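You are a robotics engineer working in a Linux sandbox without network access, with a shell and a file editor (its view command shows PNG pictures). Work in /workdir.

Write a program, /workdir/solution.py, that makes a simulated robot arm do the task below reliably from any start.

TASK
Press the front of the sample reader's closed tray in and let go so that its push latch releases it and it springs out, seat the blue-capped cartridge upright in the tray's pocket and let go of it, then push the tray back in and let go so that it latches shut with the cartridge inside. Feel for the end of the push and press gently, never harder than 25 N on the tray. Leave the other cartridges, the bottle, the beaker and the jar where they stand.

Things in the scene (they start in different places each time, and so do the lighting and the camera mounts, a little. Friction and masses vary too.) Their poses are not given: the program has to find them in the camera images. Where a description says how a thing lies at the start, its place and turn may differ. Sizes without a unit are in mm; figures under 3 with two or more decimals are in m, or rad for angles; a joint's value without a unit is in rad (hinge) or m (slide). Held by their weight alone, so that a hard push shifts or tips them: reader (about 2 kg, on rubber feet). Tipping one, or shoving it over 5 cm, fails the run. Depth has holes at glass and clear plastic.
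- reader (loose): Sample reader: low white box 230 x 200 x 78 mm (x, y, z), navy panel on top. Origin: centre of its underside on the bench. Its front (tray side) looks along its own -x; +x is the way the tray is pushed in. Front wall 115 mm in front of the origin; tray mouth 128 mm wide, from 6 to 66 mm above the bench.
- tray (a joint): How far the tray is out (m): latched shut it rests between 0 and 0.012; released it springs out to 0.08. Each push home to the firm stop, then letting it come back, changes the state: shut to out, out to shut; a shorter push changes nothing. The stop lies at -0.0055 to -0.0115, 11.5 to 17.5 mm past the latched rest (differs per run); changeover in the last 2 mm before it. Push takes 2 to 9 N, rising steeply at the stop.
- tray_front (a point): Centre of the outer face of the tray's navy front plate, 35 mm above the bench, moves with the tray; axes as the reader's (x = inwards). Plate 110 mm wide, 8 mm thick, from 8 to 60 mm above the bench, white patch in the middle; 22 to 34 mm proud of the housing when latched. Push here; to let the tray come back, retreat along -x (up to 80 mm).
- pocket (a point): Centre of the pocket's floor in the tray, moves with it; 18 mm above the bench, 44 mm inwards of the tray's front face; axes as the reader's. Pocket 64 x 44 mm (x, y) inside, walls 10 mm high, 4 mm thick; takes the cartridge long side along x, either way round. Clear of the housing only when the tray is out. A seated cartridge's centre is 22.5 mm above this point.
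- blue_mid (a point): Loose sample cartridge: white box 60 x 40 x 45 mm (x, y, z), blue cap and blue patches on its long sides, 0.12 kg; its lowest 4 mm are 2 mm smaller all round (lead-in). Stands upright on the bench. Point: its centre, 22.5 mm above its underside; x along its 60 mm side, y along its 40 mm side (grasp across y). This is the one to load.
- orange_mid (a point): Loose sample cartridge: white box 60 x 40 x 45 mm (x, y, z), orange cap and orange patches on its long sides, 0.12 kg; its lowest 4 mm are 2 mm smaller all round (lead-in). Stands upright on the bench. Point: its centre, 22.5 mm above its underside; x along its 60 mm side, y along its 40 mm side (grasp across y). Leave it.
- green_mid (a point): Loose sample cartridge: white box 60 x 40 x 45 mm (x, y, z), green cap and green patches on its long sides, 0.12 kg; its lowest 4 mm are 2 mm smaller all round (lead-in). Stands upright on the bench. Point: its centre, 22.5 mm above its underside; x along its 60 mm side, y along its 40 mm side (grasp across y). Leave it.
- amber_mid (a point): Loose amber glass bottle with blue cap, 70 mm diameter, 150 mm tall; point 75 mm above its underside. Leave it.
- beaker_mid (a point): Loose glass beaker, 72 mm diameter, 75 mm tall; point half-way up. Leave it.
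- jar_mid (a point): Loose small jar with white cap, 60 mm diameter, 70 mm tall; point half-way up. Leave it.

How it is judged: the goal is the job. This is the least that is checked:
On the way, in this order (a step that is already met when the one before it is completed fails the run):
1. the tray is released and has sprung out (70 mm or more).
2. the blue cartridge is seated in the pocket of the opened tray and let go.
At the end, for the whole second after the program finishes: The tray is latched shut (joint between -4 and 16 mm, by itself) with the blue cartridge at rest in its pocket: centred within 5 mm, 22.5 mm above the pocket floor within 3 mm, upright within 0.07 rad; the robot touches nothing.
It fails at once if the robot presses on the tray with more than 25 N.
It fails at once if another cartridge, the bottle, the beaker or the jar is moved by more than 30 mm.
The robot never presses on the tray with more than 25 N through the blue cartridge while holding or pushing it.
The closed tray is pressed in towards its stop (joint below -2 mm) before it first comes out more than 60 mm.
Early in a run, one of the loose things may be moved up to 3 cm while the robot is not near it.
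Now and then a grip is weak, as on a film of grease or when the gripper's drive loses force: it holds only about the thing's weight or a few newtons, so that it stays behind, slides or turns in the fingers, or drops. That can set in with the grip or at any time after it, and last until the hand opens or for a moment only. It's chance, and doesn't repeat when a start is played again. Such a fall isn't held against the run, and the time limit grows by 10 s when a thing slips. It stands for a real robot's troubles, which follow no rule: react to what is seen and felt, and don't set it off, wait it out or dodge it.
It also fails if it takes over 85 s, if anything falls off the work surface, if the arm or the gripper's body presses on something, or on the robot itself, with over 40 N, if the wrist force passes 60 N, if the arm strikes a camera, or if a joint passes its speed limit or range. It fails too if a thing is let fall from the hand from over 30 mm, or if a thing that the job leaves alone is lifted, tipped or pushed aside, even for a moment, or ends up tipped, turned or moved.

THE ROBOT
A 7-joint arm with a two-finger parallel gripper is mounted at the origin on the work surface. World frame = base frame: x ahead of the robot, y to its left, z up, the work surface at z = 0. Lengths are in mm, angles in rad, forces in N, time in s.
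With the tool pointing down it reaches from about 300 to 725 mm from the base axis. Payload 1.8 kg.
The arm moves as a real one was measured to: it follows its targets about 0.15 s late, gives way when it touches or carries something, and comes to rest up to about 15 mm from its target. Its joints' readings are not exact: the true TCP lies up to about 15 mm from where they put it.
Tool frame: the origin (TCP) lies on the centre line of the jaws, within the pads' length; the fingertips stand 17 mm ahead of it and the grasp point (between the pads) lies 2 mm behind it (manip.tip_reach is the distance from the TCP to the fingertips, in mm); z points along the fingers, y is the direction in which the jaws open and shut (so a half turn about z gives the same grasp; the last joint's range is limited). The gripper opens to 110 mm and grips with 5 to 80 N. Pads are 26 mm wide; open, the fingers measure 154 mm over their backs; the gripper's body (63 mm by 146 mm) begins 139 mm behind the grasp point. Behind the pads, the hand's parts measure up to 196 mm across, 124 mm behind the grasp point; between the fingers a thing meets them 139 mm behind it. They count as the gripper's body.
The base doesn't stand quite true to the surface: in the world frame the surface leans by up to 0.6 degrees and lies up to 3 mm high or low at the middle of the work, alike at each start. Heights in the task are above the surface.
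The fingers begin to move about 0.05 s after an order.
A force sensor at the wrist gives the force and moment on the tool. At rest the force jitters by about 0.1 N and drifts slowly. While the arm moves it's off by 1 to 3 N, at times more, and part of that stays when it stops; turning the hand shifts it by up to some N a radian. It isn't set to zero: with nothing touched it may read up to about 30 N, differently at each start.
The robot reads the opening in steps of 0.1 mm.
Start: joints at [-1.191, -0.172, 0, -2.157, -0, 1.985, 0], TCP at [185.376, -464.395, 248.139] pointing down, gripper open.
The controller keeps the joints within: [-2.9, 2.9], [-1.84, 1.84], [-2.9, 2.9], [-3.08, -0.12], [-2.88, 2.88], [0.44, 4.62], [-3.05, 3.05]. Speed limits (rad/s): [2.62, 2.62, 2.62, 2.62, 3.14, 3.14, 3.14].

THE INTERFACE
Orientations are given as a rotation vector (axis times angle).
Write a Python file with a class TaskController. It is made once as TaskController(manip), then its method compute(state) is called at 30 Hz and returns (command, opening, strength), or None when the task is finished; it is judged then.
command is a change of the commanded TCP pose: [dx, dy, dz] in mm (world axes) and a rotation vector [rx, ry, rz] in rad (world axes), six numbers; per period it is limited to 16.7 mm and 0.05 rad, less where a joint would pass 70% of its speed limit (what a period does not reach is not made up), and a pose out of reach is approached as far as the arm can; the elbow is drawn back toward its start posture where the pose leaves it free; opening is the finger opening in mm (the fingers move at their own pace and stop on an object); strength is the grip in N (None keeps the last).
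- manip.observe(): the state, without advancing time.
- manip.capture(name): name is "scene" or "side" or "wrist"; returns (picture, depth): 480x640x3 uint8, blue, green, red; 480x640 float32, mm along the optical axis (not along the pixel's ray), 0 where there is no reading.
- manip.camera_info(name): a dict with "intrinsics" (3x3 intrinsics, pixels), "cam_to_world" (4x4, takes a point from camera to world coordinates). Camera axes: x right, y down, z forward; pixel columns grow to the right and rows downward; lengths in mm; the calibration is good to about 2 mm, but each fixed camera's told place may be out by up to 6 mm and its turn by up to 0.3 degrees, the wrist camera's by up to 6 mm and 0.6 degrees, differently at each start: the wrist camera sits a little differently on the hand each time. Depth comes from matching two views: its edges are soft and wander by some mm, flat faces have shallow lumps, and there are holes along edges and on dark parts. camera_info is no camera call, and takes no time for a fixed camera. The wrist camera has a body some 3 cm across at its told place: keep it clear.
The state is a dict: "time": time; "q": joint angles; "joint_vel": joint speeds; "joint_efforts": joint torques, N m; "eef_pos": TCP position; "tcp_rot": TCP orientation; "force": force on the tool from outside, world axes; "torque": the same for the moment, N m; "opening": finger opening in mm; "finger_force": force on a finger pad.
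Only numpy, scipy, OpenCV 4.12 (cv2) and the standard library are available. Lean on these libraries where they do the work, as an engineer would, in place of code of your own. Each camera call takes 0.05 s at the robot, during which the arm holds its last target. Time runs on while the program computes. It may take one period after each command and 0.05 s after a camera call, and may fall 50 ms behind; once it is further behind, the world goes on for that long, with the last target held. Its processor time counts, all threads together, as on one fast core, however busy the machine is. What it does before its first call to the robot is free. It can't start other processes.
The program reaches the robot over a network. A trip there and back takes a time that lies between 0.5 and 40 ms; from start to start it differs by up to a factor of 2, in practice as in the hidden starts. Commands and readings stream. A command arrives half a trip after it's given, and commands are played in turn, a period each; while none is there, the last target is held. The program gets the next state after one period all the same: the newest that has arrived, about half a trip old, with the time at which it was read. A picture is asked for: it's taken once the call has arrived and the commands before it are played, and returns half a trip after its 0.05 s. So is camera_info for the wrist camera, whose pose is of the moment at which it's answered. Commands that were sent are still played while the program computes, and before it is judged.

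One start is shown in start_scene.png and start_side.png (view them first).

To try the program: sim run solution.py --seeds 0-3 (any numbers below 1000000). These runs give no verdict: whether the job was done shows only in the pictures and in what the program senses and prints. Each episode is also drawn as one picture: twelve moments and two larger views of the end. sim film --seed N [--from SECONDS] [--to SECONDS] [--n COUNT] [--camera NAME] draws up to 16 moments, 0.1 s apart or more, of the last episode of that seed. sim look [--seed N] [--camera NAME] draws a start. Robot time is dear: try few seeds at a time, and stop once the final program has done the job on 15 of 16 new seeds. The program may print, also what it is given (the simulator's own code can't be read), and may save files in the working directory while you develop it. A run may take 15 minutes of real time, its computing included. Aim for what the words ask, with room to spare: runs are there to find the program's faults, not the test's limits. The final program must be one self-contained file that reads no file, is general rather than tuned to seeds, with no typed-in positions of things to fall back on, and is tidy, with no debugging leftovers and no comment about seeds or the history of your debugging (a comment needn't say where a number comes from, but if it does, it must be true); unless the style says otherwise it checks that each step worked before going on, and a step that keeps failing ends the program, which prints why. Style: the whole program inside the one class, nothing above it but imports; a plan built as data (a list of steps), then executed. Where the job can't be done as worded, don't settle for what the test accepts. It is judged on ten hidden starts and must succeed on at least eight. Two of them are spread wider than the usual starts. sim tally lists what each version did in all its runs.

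View /workdir/start_scene.png

View /workdir/start_side.png

```bash
cd /workdir; ls -la; sim --help; sim run --help; sim look --help; sim film --help; nproc; python3 -V
```

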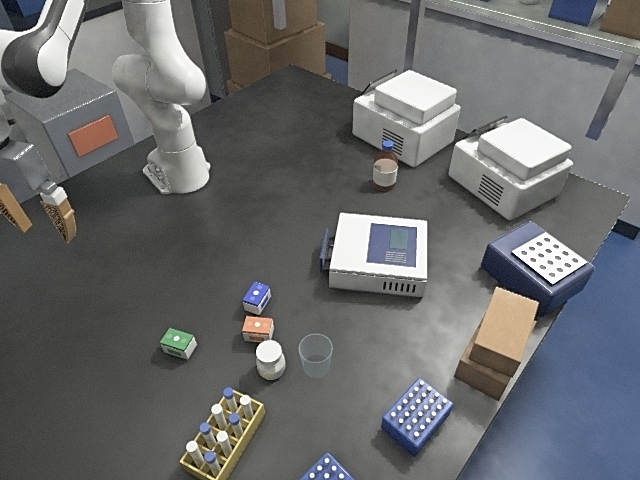

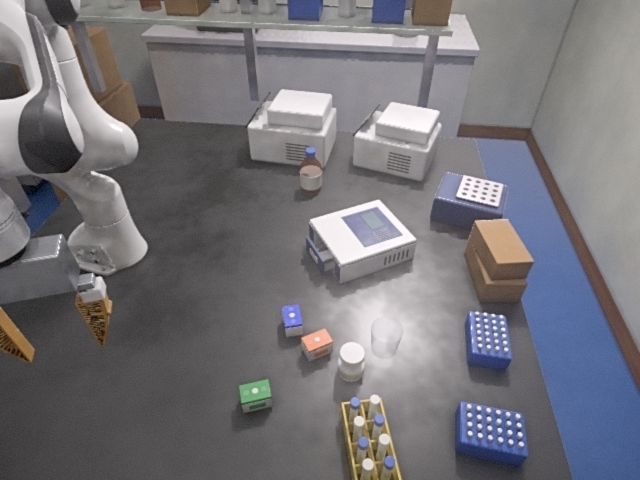

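```text
total 884
drwxr-xr-x  3 agent agent   4096 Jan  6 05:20 .
drwxr-xr-x 23 root  root    4096 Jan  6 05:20 ..
drwxr-xr-x  2 agent agent   4096 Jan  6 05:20 pics
-rw-r--r--  1 agent agent 467564 Jan  1  1970 start_scene.png
-rw-r--r--  1 agent agent 420846 Jan  1  1970 start_side.png
usage: sim [-h] {run,look,film,tally} ...

positional arguments:
  {run,look,film,tally}

options:
  -h, --help            show this help message and exit
usage: sim run [-h] [--seeds SEEDS] [--film] program

positional arguments:
  program

options:
  -h, --help     show this help message and exit
  --seeds SEEDS
  --film
usage: sim look [-h] [--seed SEED] [--camera CAMERA]

options:
  -h, --help       show this help message and exit
  --seed SEED
  --camera CAMERA
usage: sim film [-h] [--seed SEED] [--from START] [--to STOP] [--n N]
                [--camera CAMERA]

options:
  -h, --help       show this help message and exit
  --seed SEED
  --from START
  --to STOP
  --n N
  --camera CAMERA
4
Python 3.13.15
```

```bash
cd /workdir; for s in 0 1 2 3 4 5 6 7; do sim look --seed $s --camera scene; done; sim look --seed 0 --camera wrist; ls pics; sim tally
```

```text
picture: /workdir/pics/look_1.png
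picture: /workdir/pics/look_2.png
picture: /workdir/pics/look_3.png
picture: /workdir/pics/look_4.png
picture: /workdir/pics/look_5.png
picture: /workdir/pics/look_6.png
picture: /workdir/pics/look_7.png
picture: /workdir/pics/look_8.png
picture: /workdir/pics/look_9.png
look_1.png
look_2.png
look_3.png
look_4.png
look_5.png
look_6.png
look_7.png
look_8.png
look_9.png
no runs yet
```

```bash
cd /workdir; python3 -c "
import cv2,numpy as np
im=[cv2.imread(f'pics/look_{i}.png') for i in range(1,10)]
print(im[0].shape)
cv2.imwrite('m.png',np.vstack([np.hstack(im[i*3:i*3+3]) for i in range(3)]))"
```

View /workdir/m.png

```text
(480, 640, 3)
```

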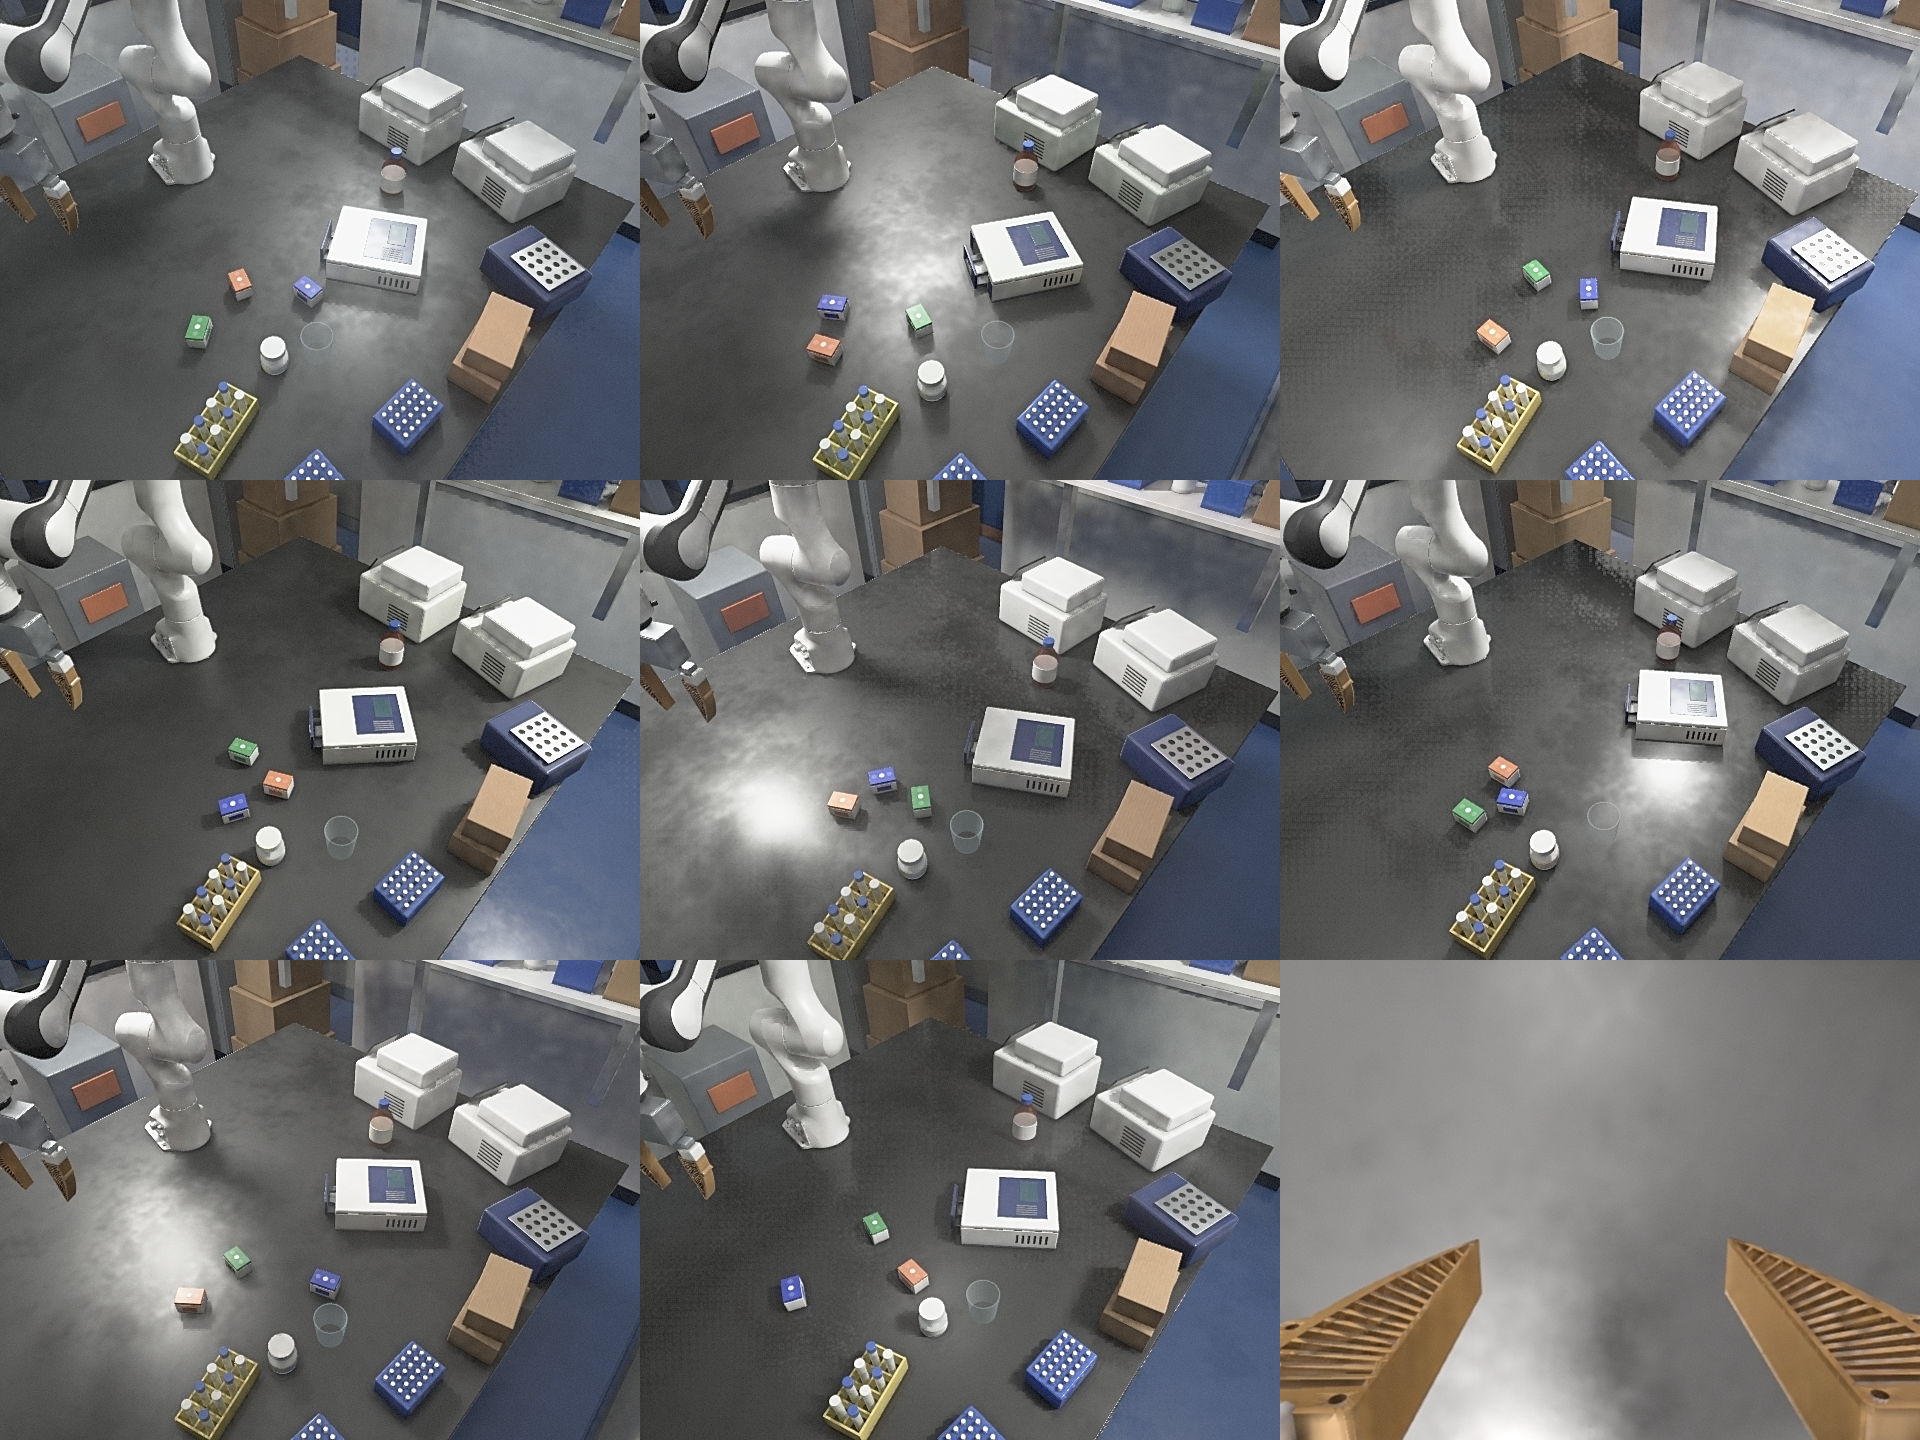

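```bash
cd /workdir; mkdir -p d; cat > probe0.py <<'E'
import numpy as np, pickle, time
class TaskController:
    def __init__(s,m): s.m=m
    def compute(s,st):
        out={'st':st}
        for c in ('scene','side','wrist'):
            out[c]=(*s.m.capture(c),s.m.camera_info(c))
        print(st, s.m.tip_reach, [a for a in dir(s.m) if a[0]!='_'])
        for c in ('scene','side','wrist'): print(c,out[c][2])
        pickle.dump(out,open(f'd/s{time.time_ns()}.pkl','wb'))
        return None
E
sim run probe0.py --seeds 0-1; ls d pics
```

```text
seed 0: ran (1.52 s)
  peaks (forces smoothed over 0.04 s; joint_speed as a share of its limit): {'wrist_N': 0.06, 'joint_speed': 0.0}
  printed:
    {'time': 0.0, 'q': array([-1.19101465e+00, -1.72588033e-01,  5.10313278e-05, -2.15925999e+00,
            1.06929294e-08,  1.98520013e+00,  2.78047468e-05]), 'joint_vel': array([-0.00284226, -0.00145532, -0.00217128, -0.00013801,  0.00147341,
            0.00454745,  0.00040821]), 'joint_efforts': array([ -0.12988927, -27.54770227,  -0.23569798,  25.41495161,
             0.72206301,   2.69546823,   0.10575183]), 'eef_pos': array([ 185.0542691 , -463.54405264,  247.37952061]), 'tcp_rot': array([-2.60015342e+00,  1.76172133e+00,  1.92123631e-03]), 'force': array([  5.11770828,   9.82104909, -16.44928795]), 'torque': array([ 0.30057866, -0.02054274,  0.07779582]), 'finger_force': 0.0, 'opening': 110.55599999999998} 17.0 ['MotionError', 'camera_info', 'capture', 'observe', 'tip_reach']
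    scene {'intrinsics': array([[474.66472491,   0.        , 324.65944698],
           [  0.        , 474.66472491, 245.34344375],
           [  0.        ,   0.        ,   1.        ]]), 'cam_to_world': array([[ 7.42351500e-01,  4.97237976e-01, -4.49075323e-01,
             1.11100843e+03],
           [ 6.70009842e-01, -5.49892992e-01,  4.98702827e-01,
            -5.96968416e+02],
           [ 1.03061166e-03, -6.71097678e-01, -7.41368225e-01,
             9.67363679e+02],
           [ 0.00000000e+00,  0.00000000e+00,  0.00000000e+00,
             1.00000000e+00]])}
    side {'intrinsics': array([[436.10460691,   0.        , 318.66295142],
           [  0.        , 436.10460691, 246.67598317],
           [  0.        ,   0.        ,   1.        ]]), 'cam_to_world': array([[ 9.91518593e-01,  9.71366065e-02, -8.63444195e-02,
             6.78416993e+02],
           [ 1.29504374e-01, -6.82560962e-01,  7.19262921e-01,
            -8.22960494e+02],
           [ 1.09314293e-02, -7.24344540e-01, -6.89351500e-01,
             8.56723219e+02],
           [ 0.00000000e+00,  0.00000000e+00,  0.00000000e+00,
             1.00000000e+00]])}
    wrist {'intrinsics': array([[517.37896417,   0.        , 322.08159254],
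           [  0.        , 517.37896417, 243.59587603],
           [  0.        ,   0.        ,   1.        ]]), 'cam_to_world': array([[-9.28702766e-01, -3.60189964e-01, -8.81723409e-02,
             2.13134027e+02],
           [-3.70824337e-01,  9.02512219e-01,  2.19000011e-01,
            -5.36751639e+02],
           [ 6.95009035e-04,  2.36082366e-01, -9.71732799e-01,
             4.51179814e+02],
           [ 0.00000000e+00,  0.00000000e+00,  0.00000000e+00,
             1.00000000e+00]])}
seed 1: ran (1.52 s)
  peaks (forces smoothed over 0.04 s; joint_speed as a share of its limit): {'wrist_N': 0.06, 'joint_speed': 0.0}
  printed:
    {'time': 0.0, 'q': array([-1.19099682e+00, -1.72571697e-01,  2.61721292e-05, -2.15927773e+00,
            5.04616850e-06,  1.98524728e+00, -7.42859195e-06]), 'joint_vel': array([-0.00242739, -0.0004017 ,  0.00324147,  0.00231632,  0.00182953,
            0.00239397,  0.001221  ]), 'joint_efforts': array([ -0.12028633, -27.47624725,  -0.20134694,  25.50001084,
             0.78571425,   2.72291197,   0.10463304]), 'eef_pos': array([ 185.05534248, -463.5510898 ,  247.36711639]), 'tcp_rot': array([-2.60017678e+00,  1.76168681e+00,  1.89639774e-03]), 'force': array([ 1.45832126, -9.37352025, -4.24196349]), 'torque': array([ 0.02450864, -0.01599891,  0.01375945]), 'finger_force': 0.0, 'opening': 110.55599999999998} 17.0 ['MotionError', 'camera_info', 'capture', 'observe', 'tip_reach']
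    scene {'intrinsics': array([[474.66472491,   0.        , 324.65944698],
           [  0.        , 474.66472491, 245.34344375],
           [  0.        ,   0.        ,   1.        ]]), 'cam_to_world': array([[ 7.53223327e-01,  4.76377437e-01, -4.53562737e-01,
             1.11400023e+03],
           [ 6.57728863e-01, -5.38267489e-01,  5.26935341e-01,
            -6.18634624e+02],
           [ 6.88203177e-03, -6.95221295e-01, -7.18762818e-01,
             9.29146080e+02],
           [ 0.00000000e+00,  0.00000000e+00,  0.00000000e+00,
             1.00000000e+00]])}
    side {'intrinsics': array([[436.10460691,   0.        , 318.66295142],
           [  0.        , 436.10460691, 246.67598317],
           [  0.        ,   0.        ,   1.        ]]), 'cam_to_world': array([[ 9.94348154e-01,  6.16671264e-02, -8.64228788e-02,
             6.77909255e+02],
           [ 1.04914862e-01, -6.95463165e-01,  7.10861349e-01,
            -8.08536863e+02],
           [-1.62671522e-02, -7.15910715e-01, -6.98002312e-01,
             8.71044362e+02],
           [ 0.00000000e+00,  0.00000000e+00,  0.00000000e+00,
             1.00000000e+00]])}
    wrist {'intrinsics': array([[517.37896417,   0.        , 322.08159254],
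           [  0.        , 517.37896417, 243.59587603],
           [  0.        ,   0.        ,   1.        ]]), 'cam_to_world': array([[-9.28702766e-01, -3.60189964e-01, -8.81723409e-02,
             2.13136282e+02],
           [-3.70824337e-01,  9.02512219e-01,  2.19000011e-01,
            -5.36751016e+02],
           [ 6.95009035e-04,  2.36082366e-01, -9.71732799e-01,
             4.51178423e+02],
           [ 0.00000000e+00,  0.00000000e+00,  0.00000000e+00,
             1.00000000e+00]])}
2 run
d:
s1799212910612887609.pkl
s1799212910890122542.pkl

pics:
look_1.png
look_2.png
look_3.png
look_4.png
look_5.png
look_6.png
look_7.png
look_8.png
look_9.png
```

```bash
cd /workdir; cat > u.py <<'E'
import numpy as np,cv2,pickle,glob
from scipy.spatial.transform import Rotation as R
np.set_printoptions(precision=3,suppress=True,linewidth=160)
def cloud(dep,info):
    K=info['intrinsics'];T=info['cam_to_world']
    v,u=np.mgrid[:480,:640]
    P=np.dstack([(u-K[0,2])/K[0,0]*dep,(v-K[1,2])/K[1,1]*dep,dep])
    return P@T[:3,:3].T+T[:3,3]
def cm(a,lo,hi,m=None):
    o=cv2.applyColorMap(np.clip((a-lo)/(hi-lo)*255,0,255).astype('u1'),cv2.COLORMAP_TURBO)
    if m is not None:o[~m]=0
    return o
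E
python3 -c "
from u import *
f=sorted(glob.glob('d/*.pkl'))
o=pickle.load(open(f[0],'rb'))
rows=[]
for c in ('scene','side','wrist'):
    im,d,i=o[c];P=cloud(d,i)
    rows.append(np.hstack([im,cm(P[...,2],-10,100 if c!='wrist' else 350,d>0)]))
cv2.imwrite('m.png',np.vstack(rows))
st=o['st'];Rt=R.from_rotvec(st['tcp_rot']).as_matrix();T=o['wrist'][2]['cam_to_world']
print(Rt);print(Rt.T@T[:3,:3],Rt.T@(T[:3,3]-st['eef_pos']))
im,d,i=o['scene'];P=cloud(d,i)
for u,v in [(375,240),(308,288),(238,280),(198,328),(273,345),(392,160),(500,330),(220,420),(420,100),(330,240)]:print(u,v,P[v,u])
"
```

View /workdir/m.png

```text
[[ 0.371 -0.929 -0.001]
 [-0.929 -0.371  0.001]
 [-0.001  0.    -1.   ]]
[[ 0.    -0.972 -0.235]
 [ 1.    -0.     0.001]
 [-0.001 -0.235  0.972]] [  78.101    1.064 -203.915]
375 240 [658.495  96.291  84.221]
308 288 [ 620.832 -112.115   54.397]
238 280 [ 475.783 -207.435   51.48 ]
198 328 [ 516.463 -359.224   56.836]
273 345 [ 684.877 -286.155   83.618]
392 160 [1111.008 -596.968  967.364]
500 330 [1027.556   30.725  133.825]
220 420 [ 706.248 -456.992   36.411]
420 100 [467.168 544.372 204.718]
330 240 [547.962  49.479  41.651]
```

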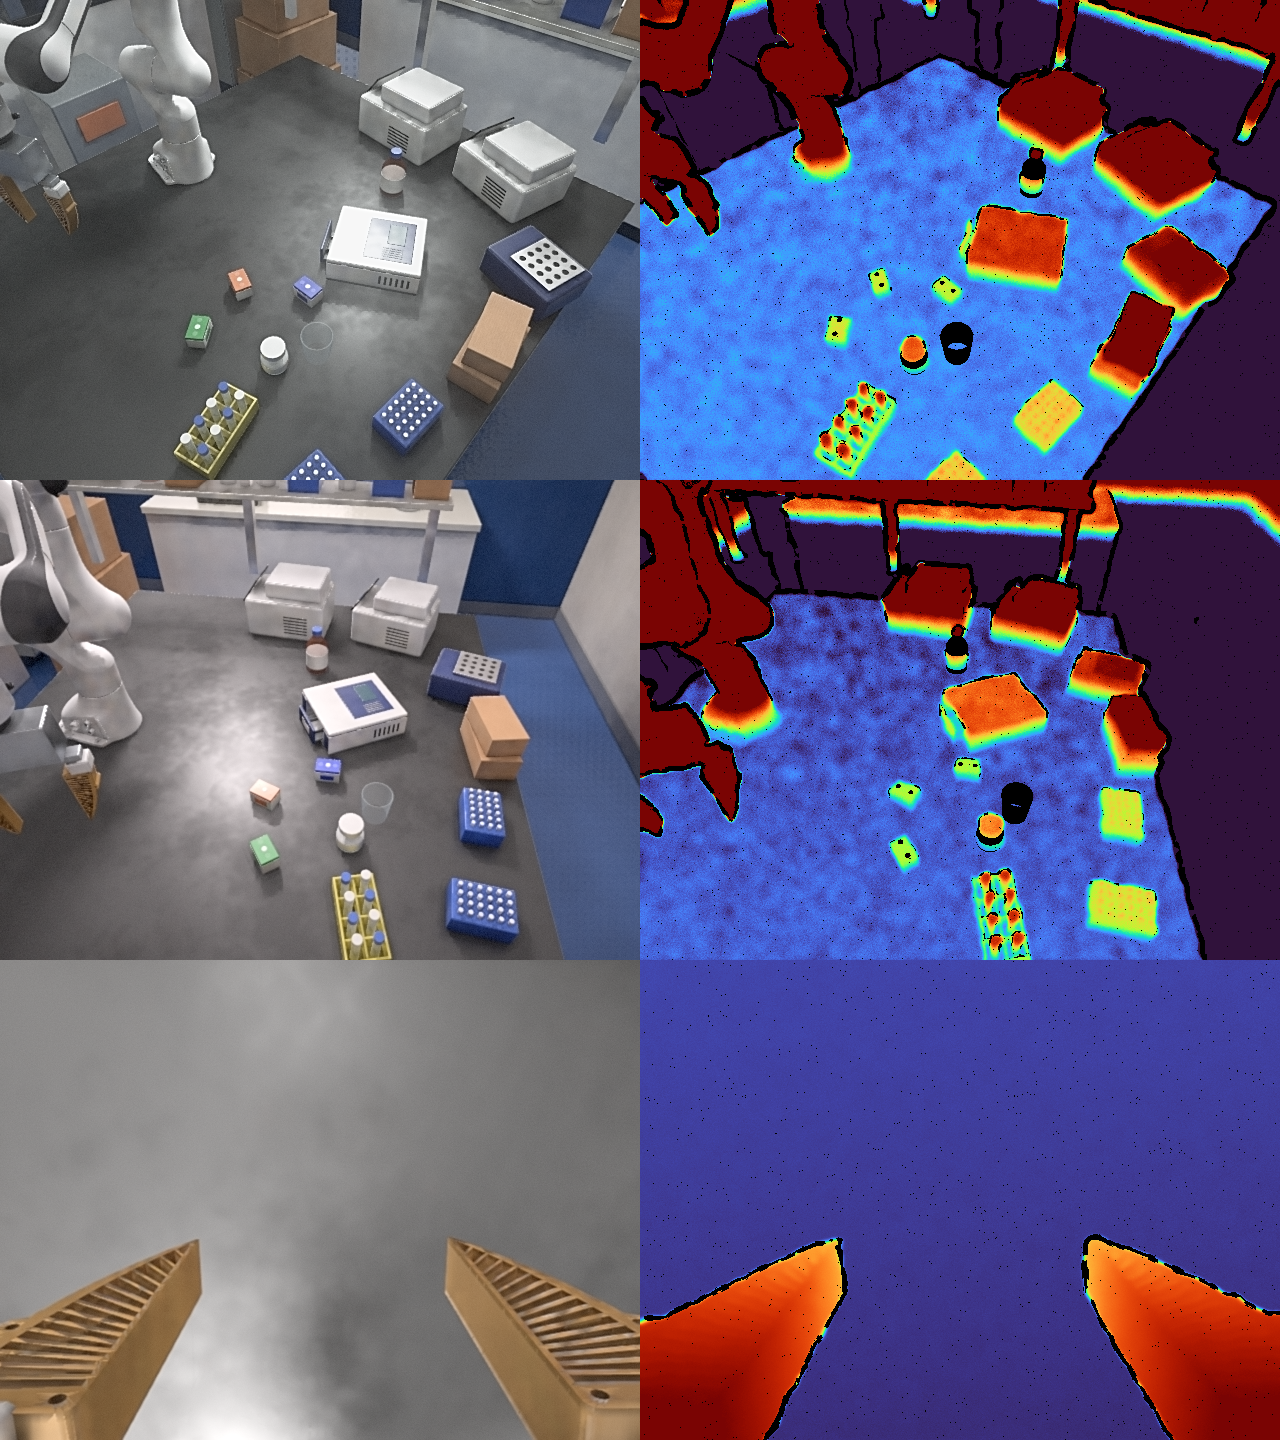

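```bash
cd /workdir; cat > probe1.py <<'E'
import numpy as np, pickle, time, cv2
from scipy.spatial.transform import Rotation as R
class TaskController:
    def __init__(s,m):
        s.m=m; s.g=s.run(); s.op=110; s.log=[]; s.caps=[]; s.tag=''
    def compute(s,st):
        s.st=st; s.p=st['eef_pos']; s.r=R.from_rotvec(st['tcp_rot'])
        if not s.log: s.cp=s.p.copy(); s.cr=s.r
        s.log.append(dict(st,cp=s.cp.copy(),cr=s.cr.as_rotvec(),tag=s.tag))
        try: p,r=next(s.g)
        except StopIteration:
            pickle.dump((s.log,s.caps),open('d/p1.pkl','wb')); return None
        c=np.r_[p-s.cp,(r*s.cr.inv()).as_rotvec()]; s.cp=p.copy(); s.cr=r
        return c,s.op,30
    def cap(s,c):
        im,d=s.m.capture(c); i=s.m.camera_info(c); s.caps.append((s.tag,c,im,d,i,s.st)); return im,d,i
    def cloud(s,c):
        im,dep,info=s.cap(c)
        K=info['intrinsics'];T=info['cam_to_world']
        v,u=np.mgrid[:480,:640]
        P=np.dstack([(u-K[0,2])/K[0,0]*dep,(v-K[1,2])/K[1,1]*dep,dep])
        return im,P@T[:3,:3].T+T[:3,3],dep>0
    def rot(s,yaw,tilt=0): return R.from_euler('z',yaw)*R.from_euler('y',-tilt)*R.from_euler('x',np.pi)
    def move(s,p,r,T,w=0.6):
        p0,r0=s.cp.copy(),s.cr; n=int(T*30); d=(r*r0.inv()).as_rotvec()
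        for i in range(1,n+1):
            a=i/n;a=a*a*(3-2*a)
            yield p0+(p-p0)*a,R.from_rotvec(d*a)*r0
        for i in range(int(w*30)): yield s.cp,s.cr
    def run(s):
        im,P,ok=s.cloud('scene'); s.cap('wrist')
        m=(ok&(P[...,2]>72)&(P[...,2]<95)).astype('u1')
        n,l,stt,_=cv2.connectedComponentsWithStats(m)
        k=1+np.argmax(stt[1:,4]); (cx,cy),(a,b),an=cv2.minAreaRect(P[l==k][:,:2].astype('f4'))
        yaw=np.radians(an if a>b else an+90); yaw=(yaw+np.pi/2)%np.pi-np.pi/2
        print(cx,cy,a,b,yaw)
        ex=np.array([np.cos(yaw),np.sin(yaw),0]);ez=np.array([0,0,1.]);ey=np.cross(ez,ex)
        F=np.array([cx,cy,0])-115*ex
        s.tag='m1'; yield from s.move(F-60*ex+200*ez,s.rot(yaw),2.5,1); s.cap('wrist')
        s.tag='m2'; yield from s.move(F-60*ex+110*ez,s.rot(yaw),1,1); s.cap('wrist')
        s.op=0
        s.tag='m3'; yield from s.move(F-80*ex+50*ez,s.rot(yaw,.35),1.5,1); s.cap('wrist');s.cap('side');s.cap('scene')
        f0=s.st['force'].copy(); s.tag='push'
        for i in range(200):
            if -(s.st['force']-f0)@ex>14: break
            yield s.cp+ex*.6,s.cr
        s.tag='hold'; yield from s.move(s.cp,s.cr,.1,.4); s.cap('wrist');s.cap('side')
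        s.tag='back'; yield from s.move(F-140*ex+50*ez,s.cr,2,.5); s.cap('wrist');s.cap('side')
        s.op=110
        s.tag='up'; yield from s.move(F-140*ex+120*ez,s.rot(yaw),1,0)
        s.tag='over'; yield from s.move(F-58*ex+110*ez,s.rot(yaw),1,1); s.cap('wrist');s.cap('side');s.cap('scene')
        for d in (ex*2,ex*2,-ex*2,-ex*2,ey*2,ey*2,-ey*2,-ey*2):
            s.tag='step'; yield from s.move(s.cp+d,s.cr,.1,.5); s.cap('wrist')
        print(F,yaw)
E
sim run probe1.py --seeds 0; ls pics
```

```text
seed 0: ran (28.67 s, 0.12 s of it while the program computed)
  peaks (forces smoothed over 0.04 s; joint_speed as a share of its limit): {'wrist_N': 11.23, 'joint_speed': 0.43}
  printed:
    659.518310546875 108.14604187011719 230.86947631835938 213.13938903808594 0.5045607690717038
    [558.84881783  52.55239802   0.        ] 0.5045607690717038
seed 0 drawn, picture: /workdir/pics/film_3_0.png
1 run
film_3_0.png
look_1.png
look_2.png
look_3.png
look_4.png
look_5.png
look_6.png
look_7.png
look_8.png
look_9.png
```

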